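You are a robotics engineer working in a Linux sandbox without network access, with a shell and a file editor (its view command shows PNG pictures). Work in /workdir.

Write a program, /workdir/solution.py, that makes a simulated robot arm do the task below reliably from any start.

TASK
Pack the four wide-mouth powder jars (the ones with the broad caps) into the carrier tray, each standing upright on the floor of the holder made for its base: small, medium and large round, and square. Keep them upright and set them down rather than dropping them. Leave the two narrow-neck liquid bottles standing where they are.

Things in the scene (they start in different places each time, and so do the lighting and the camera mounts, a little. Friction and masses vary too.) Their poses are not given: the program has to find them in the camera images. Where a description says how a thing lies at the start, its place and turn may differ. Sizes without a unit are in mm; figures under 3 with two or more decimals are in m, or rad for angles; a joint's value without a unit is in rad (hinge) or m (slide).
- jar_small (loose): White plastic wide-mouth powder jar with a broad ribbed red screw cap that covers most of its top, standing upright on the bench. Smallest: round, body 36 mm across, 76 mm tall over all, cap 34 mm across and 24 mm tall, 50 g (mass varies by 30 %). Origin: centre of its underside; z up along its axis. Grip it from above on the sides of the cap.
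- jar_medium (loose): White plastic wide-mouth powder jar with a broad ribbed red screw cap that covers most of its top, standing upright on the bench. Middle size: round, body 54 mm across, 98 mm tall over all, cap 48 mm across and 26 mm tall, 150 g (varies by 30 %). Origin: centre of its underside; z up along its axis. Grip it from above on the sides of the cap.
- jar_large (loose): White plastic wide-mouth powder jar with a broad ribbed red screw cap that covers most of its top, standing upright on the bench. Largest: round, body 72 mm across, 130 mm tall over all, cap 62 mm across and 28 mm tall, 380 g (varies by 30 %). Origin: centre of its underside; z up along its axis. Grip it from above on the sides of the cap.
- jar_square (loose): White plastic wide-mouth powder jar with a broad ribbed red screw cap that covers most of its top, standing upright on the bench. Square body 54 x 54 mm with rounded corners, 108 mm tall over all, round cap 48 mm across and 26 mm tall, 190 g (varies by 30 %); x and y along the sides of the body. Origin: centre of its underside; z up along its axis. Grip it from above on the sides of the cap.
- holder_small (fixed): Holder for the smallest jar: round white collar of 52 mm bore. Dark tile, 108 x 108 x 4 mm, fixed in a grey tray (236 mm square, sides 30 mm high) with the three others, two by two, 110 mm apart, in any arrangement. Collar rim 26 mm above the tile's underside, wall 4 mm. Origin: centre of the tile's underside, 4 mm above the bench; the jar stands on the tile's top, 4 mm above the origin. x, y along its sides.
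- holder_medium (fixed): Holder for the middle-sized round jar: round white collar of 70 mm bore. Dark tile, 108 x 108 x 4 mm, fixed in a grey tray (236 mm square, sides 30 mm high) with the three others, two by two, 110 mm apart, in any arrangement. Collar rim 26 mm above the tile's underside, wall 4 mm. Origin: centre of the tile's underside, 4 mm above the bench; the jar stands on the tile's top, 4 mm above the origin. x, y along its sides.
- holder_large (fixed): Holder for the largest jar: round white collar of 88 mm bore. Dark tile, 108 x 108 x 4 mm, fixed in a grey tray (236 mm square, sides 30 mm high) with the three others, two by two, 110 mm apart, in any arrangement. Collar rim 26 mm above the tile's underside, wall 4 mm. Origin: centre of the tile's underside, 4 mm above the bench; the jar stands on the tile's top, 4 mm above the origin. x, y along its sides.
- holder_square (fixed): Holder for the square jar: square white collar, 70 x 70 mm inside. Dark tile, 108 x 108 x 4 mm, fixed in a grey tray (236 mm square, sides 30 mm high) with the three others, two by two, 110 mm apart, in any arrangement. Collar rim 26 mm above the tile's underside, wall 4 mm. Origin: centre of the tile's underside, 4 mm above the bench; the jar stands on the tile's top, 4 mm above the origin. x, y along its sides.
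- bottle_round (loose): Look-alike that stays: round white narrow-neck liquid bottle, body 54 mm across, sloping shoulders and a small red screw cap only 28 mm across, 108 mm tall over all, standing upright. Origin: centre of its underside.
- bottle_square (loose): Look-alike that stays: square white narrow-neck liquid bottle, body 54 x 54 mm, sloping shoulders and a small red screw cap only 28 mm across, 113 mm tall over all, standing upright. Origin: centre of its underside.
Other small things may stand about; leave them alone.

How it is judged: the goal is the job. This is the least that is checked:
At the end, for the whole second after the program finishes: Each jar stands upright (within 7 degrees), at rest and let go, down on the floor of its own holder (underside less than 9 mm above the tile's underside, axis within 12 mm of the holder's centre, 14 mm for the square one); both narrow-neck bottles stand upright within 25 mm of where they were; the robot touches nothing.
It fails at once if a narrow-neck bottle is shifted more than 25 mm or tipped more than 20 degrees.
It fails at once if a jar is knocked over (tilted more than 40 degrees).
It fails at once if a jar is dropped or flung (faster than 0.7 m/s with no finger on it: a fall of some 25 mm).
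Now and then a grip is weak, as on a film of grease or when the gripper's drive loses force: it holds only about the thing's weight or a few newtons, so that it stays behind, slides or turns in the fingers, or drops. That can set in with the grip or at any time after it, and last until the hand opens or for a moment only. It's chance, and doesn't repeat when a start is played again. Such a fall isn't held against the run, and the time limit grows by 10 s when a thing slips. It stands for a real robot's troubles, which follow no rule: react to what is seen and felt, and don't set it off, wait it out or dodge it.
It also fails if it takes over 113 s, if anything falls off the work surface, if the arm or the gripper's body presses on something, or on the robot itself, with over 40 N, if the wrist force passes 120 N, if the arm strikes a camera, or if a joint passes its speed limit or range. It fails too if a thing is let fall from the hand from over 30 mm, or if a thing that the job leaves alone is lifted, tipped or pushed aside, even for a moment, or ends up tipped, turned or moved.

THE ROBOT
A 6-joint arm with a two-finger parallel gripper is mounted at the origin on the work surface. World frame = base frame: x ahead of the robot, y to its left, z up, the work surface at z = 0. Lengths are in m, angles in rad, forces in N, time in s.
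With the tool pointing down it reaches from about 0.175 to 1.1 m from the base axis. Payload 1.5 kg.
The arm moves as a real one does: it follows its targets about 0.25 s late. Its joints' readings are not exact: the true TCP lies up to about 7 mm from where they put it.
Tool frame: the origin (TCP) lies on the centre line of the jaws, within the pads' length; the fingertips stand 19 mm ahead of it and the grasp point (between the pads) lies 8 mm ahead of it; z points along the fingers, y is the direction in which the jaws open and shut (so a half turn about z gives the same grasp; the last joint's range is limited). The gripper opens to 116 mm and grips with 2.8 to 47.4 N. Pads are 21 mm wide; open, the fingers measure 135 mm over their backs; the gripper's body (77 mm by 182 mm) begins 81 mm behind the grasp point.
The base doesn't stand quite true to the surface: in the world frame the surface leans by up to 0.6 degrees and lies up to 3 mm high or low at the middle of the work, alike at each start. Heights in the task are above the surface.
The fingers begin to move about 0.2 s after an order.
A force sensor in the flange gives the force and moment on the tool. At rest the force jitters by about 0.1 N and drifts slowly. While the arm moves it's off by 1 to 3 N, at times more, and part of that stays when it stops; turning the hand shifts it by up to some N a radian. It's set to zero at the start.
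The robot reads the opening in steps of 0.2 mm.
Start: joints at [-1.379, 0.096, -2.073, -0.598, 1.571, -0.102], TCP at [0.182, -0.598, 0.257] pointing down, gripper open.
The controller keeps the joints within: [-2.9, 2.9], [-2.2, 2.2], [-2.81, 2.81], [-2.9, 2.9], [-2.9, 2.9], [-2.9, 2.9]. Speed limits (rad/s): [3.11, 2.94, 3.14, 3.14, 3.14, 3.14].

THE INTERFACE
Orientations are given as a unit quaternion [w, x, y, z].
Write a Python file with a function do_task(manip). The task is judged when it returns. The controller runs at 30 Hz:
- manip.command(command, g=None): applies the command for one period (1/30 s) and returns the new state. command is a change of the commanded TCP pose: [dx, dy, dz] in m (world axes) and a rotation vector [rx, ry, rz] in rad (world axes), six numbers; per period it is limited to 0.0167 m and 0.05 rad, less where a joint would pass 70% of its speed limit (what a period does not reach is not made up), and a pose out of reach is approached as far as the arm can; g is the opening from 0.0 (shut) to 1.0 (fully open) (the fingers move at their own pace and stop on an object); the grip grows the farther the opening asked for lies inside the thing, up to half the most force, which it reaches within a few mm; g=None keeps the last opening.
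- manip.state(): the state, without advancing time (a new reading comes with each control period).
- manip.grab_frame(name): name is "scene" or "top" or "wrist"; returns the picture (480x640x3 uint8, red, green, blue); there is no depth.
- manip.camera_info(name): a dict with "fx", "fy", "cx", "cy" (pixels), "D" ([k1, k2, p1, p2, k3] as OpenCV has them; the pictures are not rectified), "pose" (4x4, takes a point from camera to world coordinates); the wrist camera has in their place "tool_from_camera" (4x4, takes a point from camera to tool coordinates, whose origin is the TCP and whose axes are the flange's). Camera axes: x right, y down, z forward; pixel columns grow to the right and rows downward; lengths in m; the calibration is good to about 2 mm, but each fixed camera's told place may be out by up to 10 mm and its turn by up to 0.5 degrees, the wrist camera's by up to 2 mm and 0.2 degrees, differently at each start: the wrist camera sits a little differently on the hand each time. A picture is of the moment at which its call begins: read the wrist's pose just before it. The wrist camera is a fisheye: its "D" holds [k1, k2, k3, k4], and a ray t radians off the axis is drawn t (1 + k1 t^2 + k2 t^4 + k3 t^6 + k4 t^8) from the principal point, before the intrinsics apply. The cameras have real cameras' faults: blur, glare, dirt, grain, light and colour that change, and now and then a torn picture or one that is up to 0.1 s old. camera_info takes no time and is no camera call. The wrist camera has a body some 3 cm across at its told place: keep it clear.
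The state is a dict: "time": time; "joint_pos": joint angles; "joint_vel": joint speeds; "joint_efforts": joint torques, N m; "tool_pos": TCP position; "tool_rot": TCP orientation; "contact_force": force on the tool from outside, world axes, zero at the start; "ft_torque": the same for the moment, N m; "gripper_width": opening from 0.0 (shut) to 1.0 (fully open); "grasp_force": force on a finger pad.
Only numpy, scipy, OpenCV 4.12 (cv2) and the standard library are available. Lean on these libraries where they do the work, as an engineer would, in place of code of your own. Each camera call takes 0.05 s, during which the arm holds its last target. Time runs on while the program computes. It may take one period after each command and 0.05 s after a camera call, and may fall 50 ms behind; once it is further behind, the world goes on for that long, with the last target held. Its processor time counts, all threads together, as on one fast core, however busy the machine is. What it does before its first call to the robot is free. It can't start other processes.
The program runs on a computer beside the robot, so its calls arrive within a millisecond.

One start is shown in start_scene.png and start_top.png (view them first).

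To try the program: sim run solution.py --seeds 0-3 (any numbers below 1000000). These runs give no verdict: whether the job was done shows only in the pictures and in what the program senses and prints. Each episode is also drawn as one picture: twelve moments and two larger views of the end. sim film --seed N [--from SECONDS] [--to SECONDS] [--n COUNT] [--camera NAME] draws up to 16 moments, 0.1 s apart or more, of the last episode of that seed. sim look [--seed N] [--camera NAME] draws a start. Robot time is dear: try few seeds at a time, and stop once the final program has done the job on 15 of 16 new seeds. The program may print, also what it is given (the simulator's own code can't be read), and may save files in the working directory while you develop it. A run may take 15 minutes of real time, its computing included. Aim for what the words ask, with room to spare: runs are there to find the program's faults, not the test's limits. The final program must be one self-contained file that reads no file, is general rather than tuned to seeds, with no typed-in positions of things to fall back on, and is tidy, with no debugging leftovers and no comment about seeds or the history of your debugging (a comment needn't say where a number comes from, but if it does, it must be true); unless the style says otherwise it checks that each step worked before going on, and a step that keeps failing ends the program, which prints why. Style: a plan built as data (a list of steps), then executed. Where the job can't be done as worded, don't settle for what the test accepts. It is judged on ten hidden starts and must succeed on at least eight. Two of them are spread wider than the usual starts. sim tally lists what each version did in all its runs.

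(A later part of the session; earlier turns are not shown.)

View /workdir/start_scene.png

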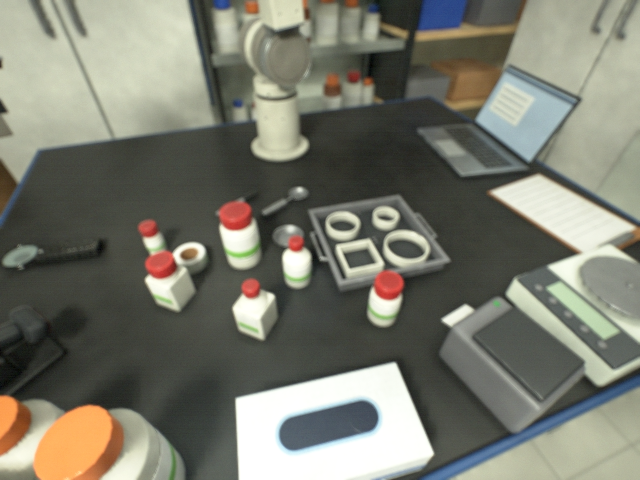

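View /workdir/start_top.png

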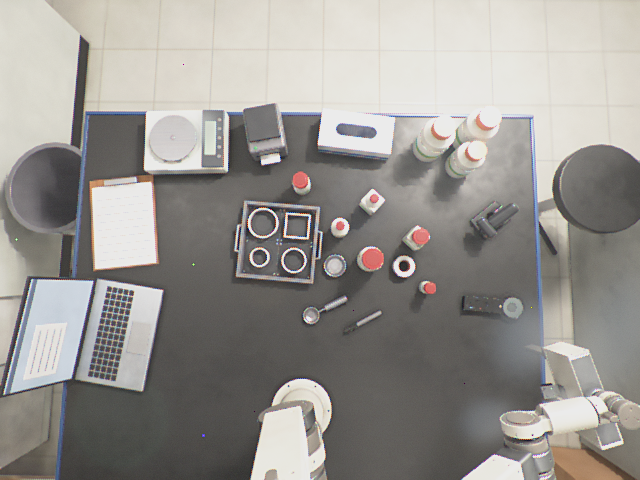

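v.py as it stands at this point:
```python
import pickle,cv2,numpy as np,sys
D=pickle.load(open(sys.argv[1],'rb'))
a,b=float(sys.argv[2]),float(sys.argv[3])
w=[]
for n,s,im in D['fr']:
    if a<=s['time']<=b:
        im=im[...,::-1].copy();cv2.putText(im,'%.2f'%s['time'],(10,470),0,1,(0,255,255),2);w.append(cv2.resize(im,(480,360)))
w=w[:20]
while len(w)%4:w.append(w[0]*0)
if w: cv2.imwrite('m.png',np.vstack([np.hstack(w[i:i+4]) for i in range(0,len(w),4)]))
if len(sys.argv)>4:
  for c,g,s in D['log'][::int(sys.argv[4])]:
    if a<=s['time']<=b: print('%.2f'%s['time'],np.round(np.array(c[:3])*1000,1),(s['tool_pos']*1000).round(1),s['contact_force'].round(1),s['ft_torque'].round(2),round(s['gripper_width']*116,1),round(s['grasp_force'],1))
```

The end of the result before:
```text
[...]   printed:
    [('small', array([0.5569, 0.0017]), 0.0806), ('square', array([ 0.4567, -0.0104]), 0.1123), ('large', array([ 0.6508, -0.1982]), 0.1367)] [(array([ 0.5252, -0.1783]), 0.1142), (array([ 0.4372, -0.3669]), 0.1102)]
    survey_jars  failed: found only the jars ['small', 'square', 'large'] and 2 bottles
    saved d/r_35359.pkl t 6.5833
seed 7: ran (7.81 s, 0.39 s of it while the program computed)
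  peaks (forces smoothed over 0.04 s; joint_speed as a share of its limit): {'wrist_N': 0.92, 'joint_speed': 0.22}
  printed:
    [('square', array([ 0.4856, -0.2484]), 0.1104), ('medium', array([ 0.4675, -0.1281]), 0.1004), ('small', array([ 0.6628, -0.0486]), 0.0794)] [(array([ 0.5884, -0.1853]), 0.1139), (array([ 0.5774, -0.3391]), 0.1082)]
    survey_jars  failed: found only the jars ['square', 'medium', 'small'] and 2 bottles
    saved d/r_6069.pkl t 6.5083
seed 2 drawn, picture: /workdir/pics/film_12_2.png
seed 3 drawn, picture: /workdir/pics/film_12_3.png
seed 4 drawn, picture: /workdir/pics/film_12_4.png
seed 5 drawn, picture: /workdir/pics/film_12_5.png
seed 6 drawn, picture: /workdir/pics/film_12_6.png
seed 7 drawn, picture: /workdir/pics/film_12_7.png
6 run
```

```bash
cd /workdir; python3 v.py d/r_54180.pkl 35 36.6 1; cat > t3.py <<'E'
exec(open('part_a.py').read()+open('part_b.py').read())
import pickle,sys
np.set_printoptions(precision=4,suppress=True,legacy='1.25',linewidth=200)
def T(s):
    q=s['tool_rot'];M=np.eye(4);M[:3,:3]=Rotation.from_quat([*q[1:],q[0]]).as_matrix();M[:3,3]=s['tool_pos'];return M
rows=[]
for f in sys.argv[1:]:
    D=pickle.load(open(f,'rb'));print(f)
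    W=[x for x in D['fr'] if x[0]=='wrist'][:4]
    V=[View(x[2],D['info']['wrist'],T(x[1])) for x in W]
    ims=[cv2.resize(x[2][...,::-1],(640,480)) for x in W]
    for v,im in zip(V,ims):
        for b in red_blobs(v):
            for p in v.project(v.origin+b.rays): cv2.circle(im,tuple(np.int32(p)),1,(0,255,0) if b.whole else (255,0,0))
    rows.append(np.hstack([cv2.resize(i,(480,360)) for i in ims]))
    for xy,k,bl in group_blobs([b for v in V for b in red_blobs(v)]):
        print(xy,k.cap_r,[(V.index(b.view),round(fit_cap([b],k,k.height,.001,.01).share,2)) for b in bl],triangulate_cap(bl,k))
cv2.imwrite('m.png',np.vstack(rows))
E
python3 t3.py d/r_35359.pkl d/r_6069.pkl d/r_54180.pkl d/r_11415.pkl
```

View /workdir/m.png

```text
35.02 [0 0 0] [ 525.5 -445.7  125.1] [-0.9  2.6 -0.1] [-0.03 -0.01 -0.01] 88.5 0.0
35.06 [0 0 0] [ 525.5 -445.7  125.1] [-0.9  2.5 -0. ] [-0.01 -0.01 -0.02] 85.5 0.0
35.09 [0 0 0] [ 525.5 -445.7  125. ] [-0.6  2.5  0.2] [-0.02 -0.01 -0.01] 81.9 0.0
35.12 [0 0 0] [ 525.5 -445.7  124.9] [-0.8  2.6 -0.2] [-0.01 -0.01 -0.02] 77.9 0.0
35.16 [0 0 0] [ 525.5 -445.7  124.9] [-0.8  2.4 -0. ] [-0.01 -0.01 -0.01] 73.7 0.0
35.19 [0 0 0] [ 525.5 -445.7  124.9] [-0.7  2.7  0.3] [-0.02 -0.02 -0.02] 69.3 0.0
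35.23 [0 0 0] [ 525.5 -445.7  124.8] [-0.6  2.6  0.1] [-0.03 -0.01 -0.02] 65.2 0.0
35.26 [0 0 0] [ 525.5 -445.6  124.8] [0.8 4.5 0.1] [ 0.24 -0.13 -0.03] 60.8 2.6
35.29 [0 0 0] [ 525.4 -445.7  124.8] [-1.   2.4 -1.6] [-0.21  0.03 -0.01] 60.2 23.7
35.33 [0 0 0] [ 525.4 -445.7  124.8] [-0.8  2.9 -0.7] [ 0.04  0.02 -0.  ] 60.2 23.7
35.36 [0 0 0] [ 525.4 -445.7  124.8] [-0.9  3.1 -0.5] [ 0.05  0.02 -0.01] 60.2 23.7
35.39 [0 0 0] [ 525.4 -445.7  124.8] [-0.7  3.  -0.7] [ 0.03  0.   -0.  ] 60.2 23.7
35.48 [0.  0.  0.6] [ 525.5 -445.7  124.8] [-0.5  2.9  0.3] [ 0.12 -0.04  0.03] 60.2 11.2
35.51 [0.  0.  1.6] [ 525.5 -445.7  124.8] [-0.6  2.8  0.3] [ 0.11 -0.02  0.01] 60.2 10.0
35.54 [0.  0.  2.5] [ 525.5 -445.7  124.8] [-0.6  2.9  0.3] [ 0.11 -0.02  0.  ] 60.2 9.7
35.58 [0.  0.  3.3] [ 525.5 -445.7  124.8] [-0.7  2.7  0.4] [ 0.11 -0.01 -0.  ] 60.2 9.6
35.61 [0.  0.  3.9] [ 525.5 -445.7  124.8] [-0.5  2.6  0.4] [ 0.11 -0.04  0.  ] 60.2 9.6
35.64 [0.  0.  4.3] [ 525.5 -445.7  124.8] [-0.5  2.8  0.4] [ 0.11 -0.02 -0.02] 60.2 9.6
35.67 [0.  0.  4.6] [ 525.4 -445.7  124.9] [-0.6  2.7 -1.1] [ 0.03 -0.01  0.  ] 60.2 9.6
35.71 [0.  0.  4.8] [ 525.2 -445.4  125.3] [-0.2  2.1 -1.3] [-0.06 -0.05 -0.01] 60.2 9.6
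35.74 [0.  0.  4.8] [ 524.6 -444.9  126.1] [-0.3  1.8 -2.1] [-0.22 -0.03 -0.  ] 60.2 9.6
35.77 [0.  0.  4.6] [ 524.1 -444.3  127.8] [ 0.3  1.8 -1.3] [-0.12 -0.03  0.01] 60.2 9.6
35.81 [0.  0.  4.3] [ 523.5 -443.8  130.3] [ 0.   1.2 -1.2] [-0.2  -0.01 -0.02] 60.2 9.6
35.84 [0.  0.  3.9] [ 523.1 -443.3  133.5] [-0.2  1.9 -1.6] [-0.15 -0.01 -0.01] 60.0 9.6
35.88 [0.  0.  3.3] [ 522.7 -442.9  137.1] [-0.2  2.5 -1.6] [-0.11 -0.01 -0.01] 60.0 9.6
35.91 [0.  0.  2.5] [ 522.5 -442.6  141.2] [-0.3  2.8 -1.9] [-0.12 -0.   -0.  ] 59.5 9.5
35.94 [0.  0.  1.6] [ 522.6 -442.8  145.8] [-0.9  2.7 -1.1] [ 0.01  0.01 -0.02] 54.7 0.0
35.98 [0 0 0] [ 523.  -443.2  150.6] [-0.9  2.9 -0.1] [ 0. -0. -0.] 52.2 0.0
36.01 [0 0 0] [ 523.6 -443.8  155.4] [-0.2  2.8  0.3] [ 0.   -0.   -0.01] 51.1 0.0
36.04 [0 0 0] [ 524.2 -444.4  159.9] [-1.   2.9  0.3] [-0.01 -0.   -0.  ] 50.5 0.0
36.08 [0 0 0] [ 524.8 -445.   163.8] [-0.6  2.8 -0.1] [-0.01 -0.02 -0.01] 50.3 0.0
36.11 [0 0 0] [ 525.3 -445.5  166.9] [-1.   3.5 -0.1] [-0.02 -0.02 -0.02] 50.2 0.0
36.14 [0 0 0] [ 525.6 -445.8  169.2] [-1.   3.1  0.1] [-0.02 -0.02 -0.02] 50.2 0.0
36.17 [0 0 0] [ 525.7 -445.9  170.8] [-0.6  3.1 -0.2] [-0.01 -0.02 -0.02] 50.0 0.0
36.21 [0 0 0] [ 525.7 -445.9  171.8] [-0.3  2.8 -0.1] [-0.02 -0.01 -0.01] 50.0 0.0
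36.24 [0 0 0] [ 525.6 -445.8  172.4] [-0.4  2.6 -0.2] [ 0.   -0.02 -0.  ] 50.0 0.0
36.27 [0 0 0] [ 525.4 -445.7  172.8] [-0.8  2.9 -0.4] [ 0.    0.   -0.01] 50.0 0.0
36.31 [0 0 0] [ 525.3 -445.5  172.9] [-0.6  2.8 -0.3] [ 0.   -0.   -0.01] 50.0 0.0
36.34 [0 0 0] [ 525.2 -445.4  173. ] [-0.6  2.7 -0.2] [ 0.   -0.02 -0.02] 50.0 0.0
36.38 [0 0 0] [ 525.1 -445.3  173.1] [-0.8  2.8 -0.3] [-0.   -0.01 -0.01] 50.0 0.0
36.46 [0 0 0] [ 525.1 -445.3  173.5] [-0.7  2.3 -0.1] [-0.01 -0.02 -0.02] 50.0 0.0
36.49 [0 0 0] [ 525.1 -445.4  173.7] [-1.   2.6 -0.4] [ 0.   -0.01 -0.02] 50.0 0.0
36.52 [0 0 0] [ 525.2 -445.4  173.9] [-0.7  2.5 -0.3] [-0.01 -0.02 -0.01] 50.0 0.0
36.56 [0 0 0] [ 525.2 -445.4  174.1] [-0.7  2.9 -0.6] [ 0.   -0.01 -0.01] 50.0 0.0
36.59 [0 0 0] [ 525.3 -445.5  174.3] [-0.3  2.5 -0.2] [ 0.   -0.01 -0.01] 50.0 0.0
d/r_35359.pkl
[0.5576 0.0023] 0.017 [(0, 0.97), (1, 0.97), (2, 0.95), (3, 1.0)] CapFit(xy=array([0.5569, 0.0017]), top=0.08061516647644407, radius=0.017116915589960546, share=0.8735632183908046)
[ 0.5262 -0.1777] 0.014 [(0, 0.92), (1, 0.85), (2, 1.0), (3, 1.0)] CapFit(xy=array([ 0.5252, -0.1783]), top=0.11420721912323194, radius=0.012483260807140045, share=0.8556701030927835)
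[ 0.4563 -0.0102] 0.024 [(0, 0.86), (2, 0.94), (3, 0.97)] CapFit(xy=array([ 0.4567, -0.0104]), top=0.11232337493988603, radius=0.023353563754308186, share=0.845771144278607)
[ 0.4378 -0.3665] 0.014 [(0, 1.0), (3, 0.86)] CapFit(xy=array([ 0.4372, -0.3669]), top=0.11022472279584217, radius=0.012588493142313886, share=0.6778523489932886)
[ 0.353  -0.2471] 0.024 [(0, 1.0)] None
[ 0.6527 -0.1967] 0.031 [(1, 1.0), (2, 1.0)] CapFit(xy=array([ 0.6508, -0.1982]), top=0.1366953631568677, radius=0.02964014058359769, share=0.9548872180451128)
d/r_6069.pkl
[ 0.5891 -0.1854] 0.014 [(0, 1.0), (1, 1.0), (2, 1.0), (3, 1.0)] CapFit(xy=array([ 0.5884, -0.1853]), top=0.1138843688664103, radius=0.01285022855291605, share=0.9765886287625418)
[ 0.5769 -0.3386] 0.014 [(0, 1.0), (1, 1.0), (2, 1.0), (3, 1.0)] CapFit(xy=array([ 0.5774, -0.3391]), top=0.10821937654449162, radius=0.013270457504752304, share=0.9798657718120806)
[ 0.4862 -0.2475] 0.024 [(0, 1.0), (1, 1.0), (3, 1.0)] CapFit(xy=array([ 0.4856, -0.2484]), top=0.11035597191583349, radius=0.023361854034865317, share=0.9432989690721649)
[ 0.4693 -0.1311] 0.024 [(0, 1.0), (1, 0.97), (2, 0.98), (3, 1.0)] CapFit(xy=array([ 0.4675, -0.1281]), top=0.10036572931814218, radius=0.02372225216898843, share=0.9169960474308301)
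[ 0.3601 -0.2204] 0.031 [(0, 1.0)] None
[ 0.6632 -0.0488] 0.017 [(1, 1.0), (2, 1.0)] CapFit(xy=array([ 0.6628, -0.0486]), top=0.07940553613211158, radius=0.016707227289869835, share=0.9545454545454546)
d/r_54180.pkl
[ 0.6563 -0.2088] 0.014 [(0, 1.0), (1, 1.0), (2, 1.0), (3, 1.0)] CapFit(xy=array([ 0.6558, -0.2077]), top=0.11192347192542057, radius=0.013004376341600676, share=0.9013605442176871)
[ 0.5418 -0.2704] 0.017 [(0, 1.0), (1, 0.98), (2, 1.0), (3, 1.0)] CapFit(xy=array([ 0.5408, -0.2704]), top=0.07916187988111811, radius=0.016209233736915254, share=0.9195402298850575)
[ 0.5257 -0.4468] 0.031 [(0, 1.0), (3, 1.0)] CapFit(xy=array([ 0.5244, -0.4477]), top=0.12496039536227849, radius=0.0302407256740569, share=0.9126984126984127)
[ 0.5398 -0.1129] 0.024 [(0, 0.93), (1, 0.93), (2, 0.92), (3, 1.0)] CapFit(xy=array([ 0.5389, -0.1037]), top=0.09927959339768437, radius=0.022988752065417485, share=0.7862595419847328)
[ 0.4346 -0.2857] 0.024 [(0, 1.0), (1, 0.87), (3, 1.0)] CapFit(xy=array([ 0.4375, -0.287 ]), top=0.1101505235109677, radius=0.022728653706968163, share=0.9128205128205128)
[ 0.4196 -0.3816] 0.014 [(0, 1.0), (1, 0.99)] CapFit(xy=array([ 0.4199, -0.381 ]), top=0.1128664506264331, radius=0.013343179421175994, share=0.9387755102040817)
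d/r_11415.pkl
[0.6907 0.0146] 0.017 [(0, 0.97), (1, 1.0), (2, 0.98), (3, 1.0)] CapFit(xy=array([0.6911, 0.0153]), top=0.07740886463013841, radius=0.016847327072304998, share=0.8221343873517787)
[ 0.5731 -0.2323] 0.014 [(0, 1.0), (1, 1.0), (2, 1.0), (3, 1.0)] CapFit(xy=array([ 0.5718, -0.2314]), top=0.10766733148509311, radius=0.013269355484392623, share=0.8610169491525423)
[ 0.5528 -0.3282] 0.031 [(0, 1.0), (3, 1.0)] CapFit(xy=array([ 0.5518, -0.3288]), top=0.12616930052658804, radius=0.030290485517319072, share=0.796875)
[ 0.5823 -0.0306] 0.014 [(0, 0.95), (1, 1.0), (2, 1.0), (3, 1.0)] CapFit(xy=array([ 0.5816, -0.0313]), top=0.11426734224299255, radius=0.012968898087151827, share=0.7789115646258503)
[ 0.445  -0.3215] 0.024 [(0, 1.0), (3, 1.0)] CapFit(xy=array([ 0.4435, -0.3217]), top=0.10529753296482665, radius=0.023744409816758082, share=1.0)
[0.4192 0.0112] 0.017 [(0, 0.64), (2, 0.9), (3, 1.0)] CapFit(xy=array([0.4231, 0.0128]), top=0.09854030104990306, radius=0.023688809175408828, share=0.9618320610687023)
```

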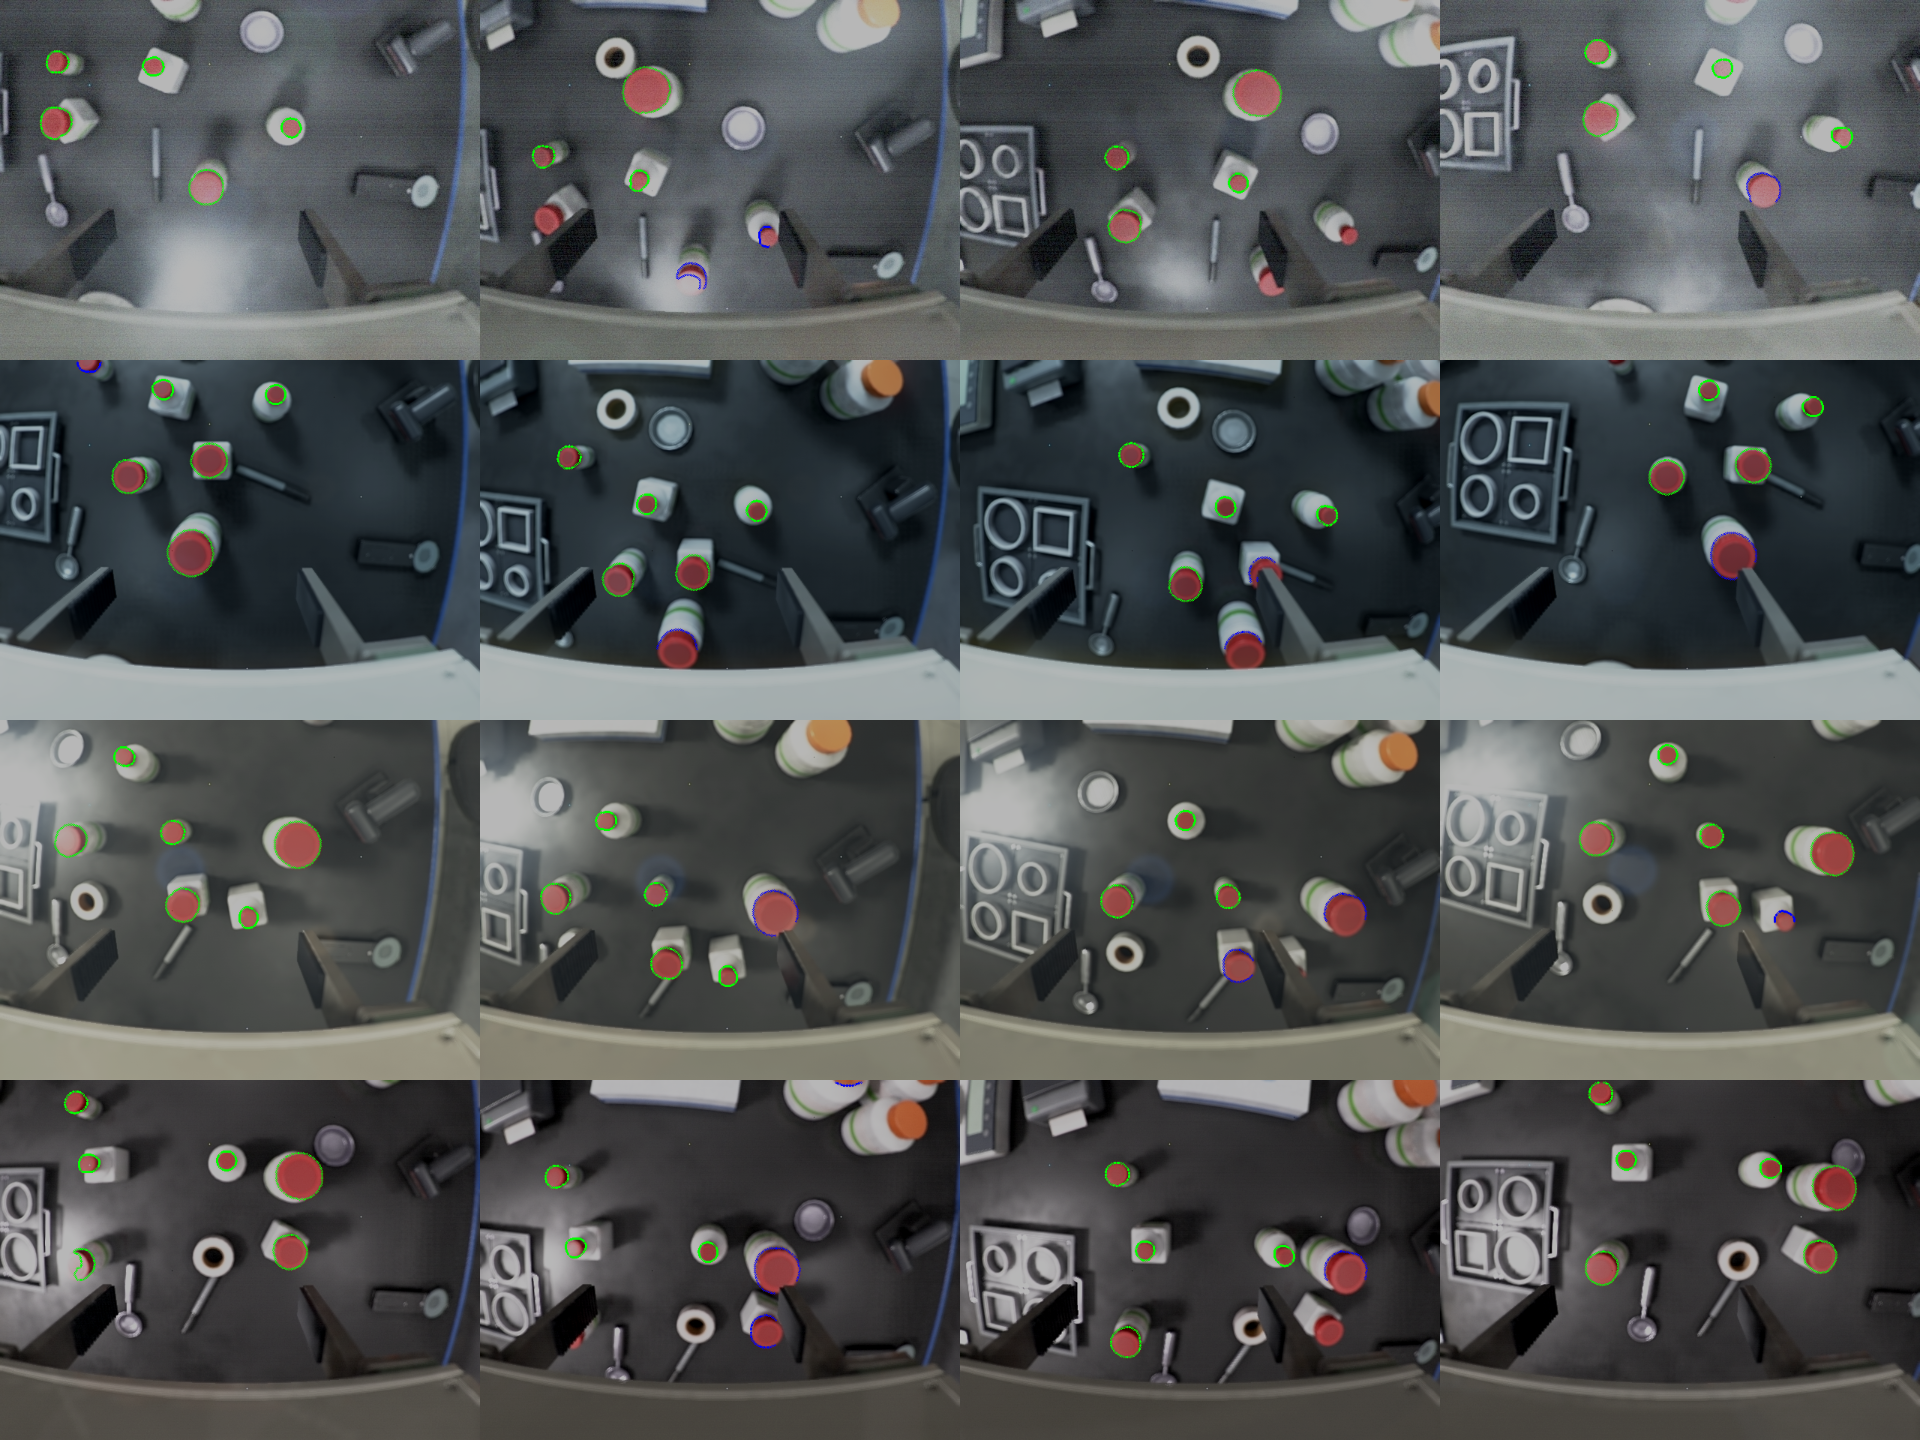

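```bash
cd /workdir; cat > t4.py <<'E'
exec(open('part_a.py').read()+open('part_b.py').read())
import pickle,sys
def T(s):
    q=s['tool_rot'];M=np.eye(4);M[:3,:3]=Rotation.from_quat([*q[1:],q[0]]).as_matrix();M[:3,3]=s['tool_pos'];return M
ims=[]
for f,t0,t1,xy,top in [('d/r_52543.pkl',9,12,(.5386,-.024),.1116),('d/r_54180.pkl',52.6,57.5,(.4375,-.287),.109),('d/r_31535.pkl',31.5,35.8,(.6088,-.1013),.1126),('d/r_9484.pkl',47.6,52.2,(.5723,-.14),.111),('d/r_11415.pkl',30,35,(.4435,-.3217),.106)]:
    D=pickle.load(open(f,'rb'));print(f)
    for n,s,im in D['fr']:
        if t0<s['time']<t1:
            v=View(im,D['info']['wrist'],T(s),s['gripper_width']*.116);th=Thing(JARS['square'],np.array(xy),top)
            fit=cap_near(v,th,.02,top_sigma=.001,radius_sigma=.002);th.xy=fit.xy
            print(s['time'],square_yaw([v],th))
    ims.append(D['fr'][-1][2][20:300,150:480,::-1])
cv2.imwrite('m.png',np.hstack(ims))
E
python3 t4.py
```

View /workdir/m.png

```text
d/r_52543.pkl
9.3667 (np.float64(0.2075325071262365), np.float32(14.580136))
11.6167 (np.float64(0.19591497587114806), np.float32(6.974861))
d/r_54180.pkl
54.8083 (np.float64(0.0827106536365362), np.float32(21.018465))
57.0917 (np.float64(0.06576740872888544), np.float32(16.185902))
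d/r_31535.pkl
33.1833 (np.float64(0.46979746913701137), np.float32(18.117392))
35.4333 (np.float64(0.44972614382189635), np.float32(13.792275))
d/r_9484.pkl
49.7 (np.float64(-0.46244312848637814), np.float32(13.039894))
51.95 (np.float64(-0.4722888663973307), np.float32(6.313442))
d/r_11415.pkl
32.1333 (np.float64(-0.44318594289201263), np.float32(17.384647))
34.5833 (np.float64(-0.43949437677669345), np.float32(14.468391))
```

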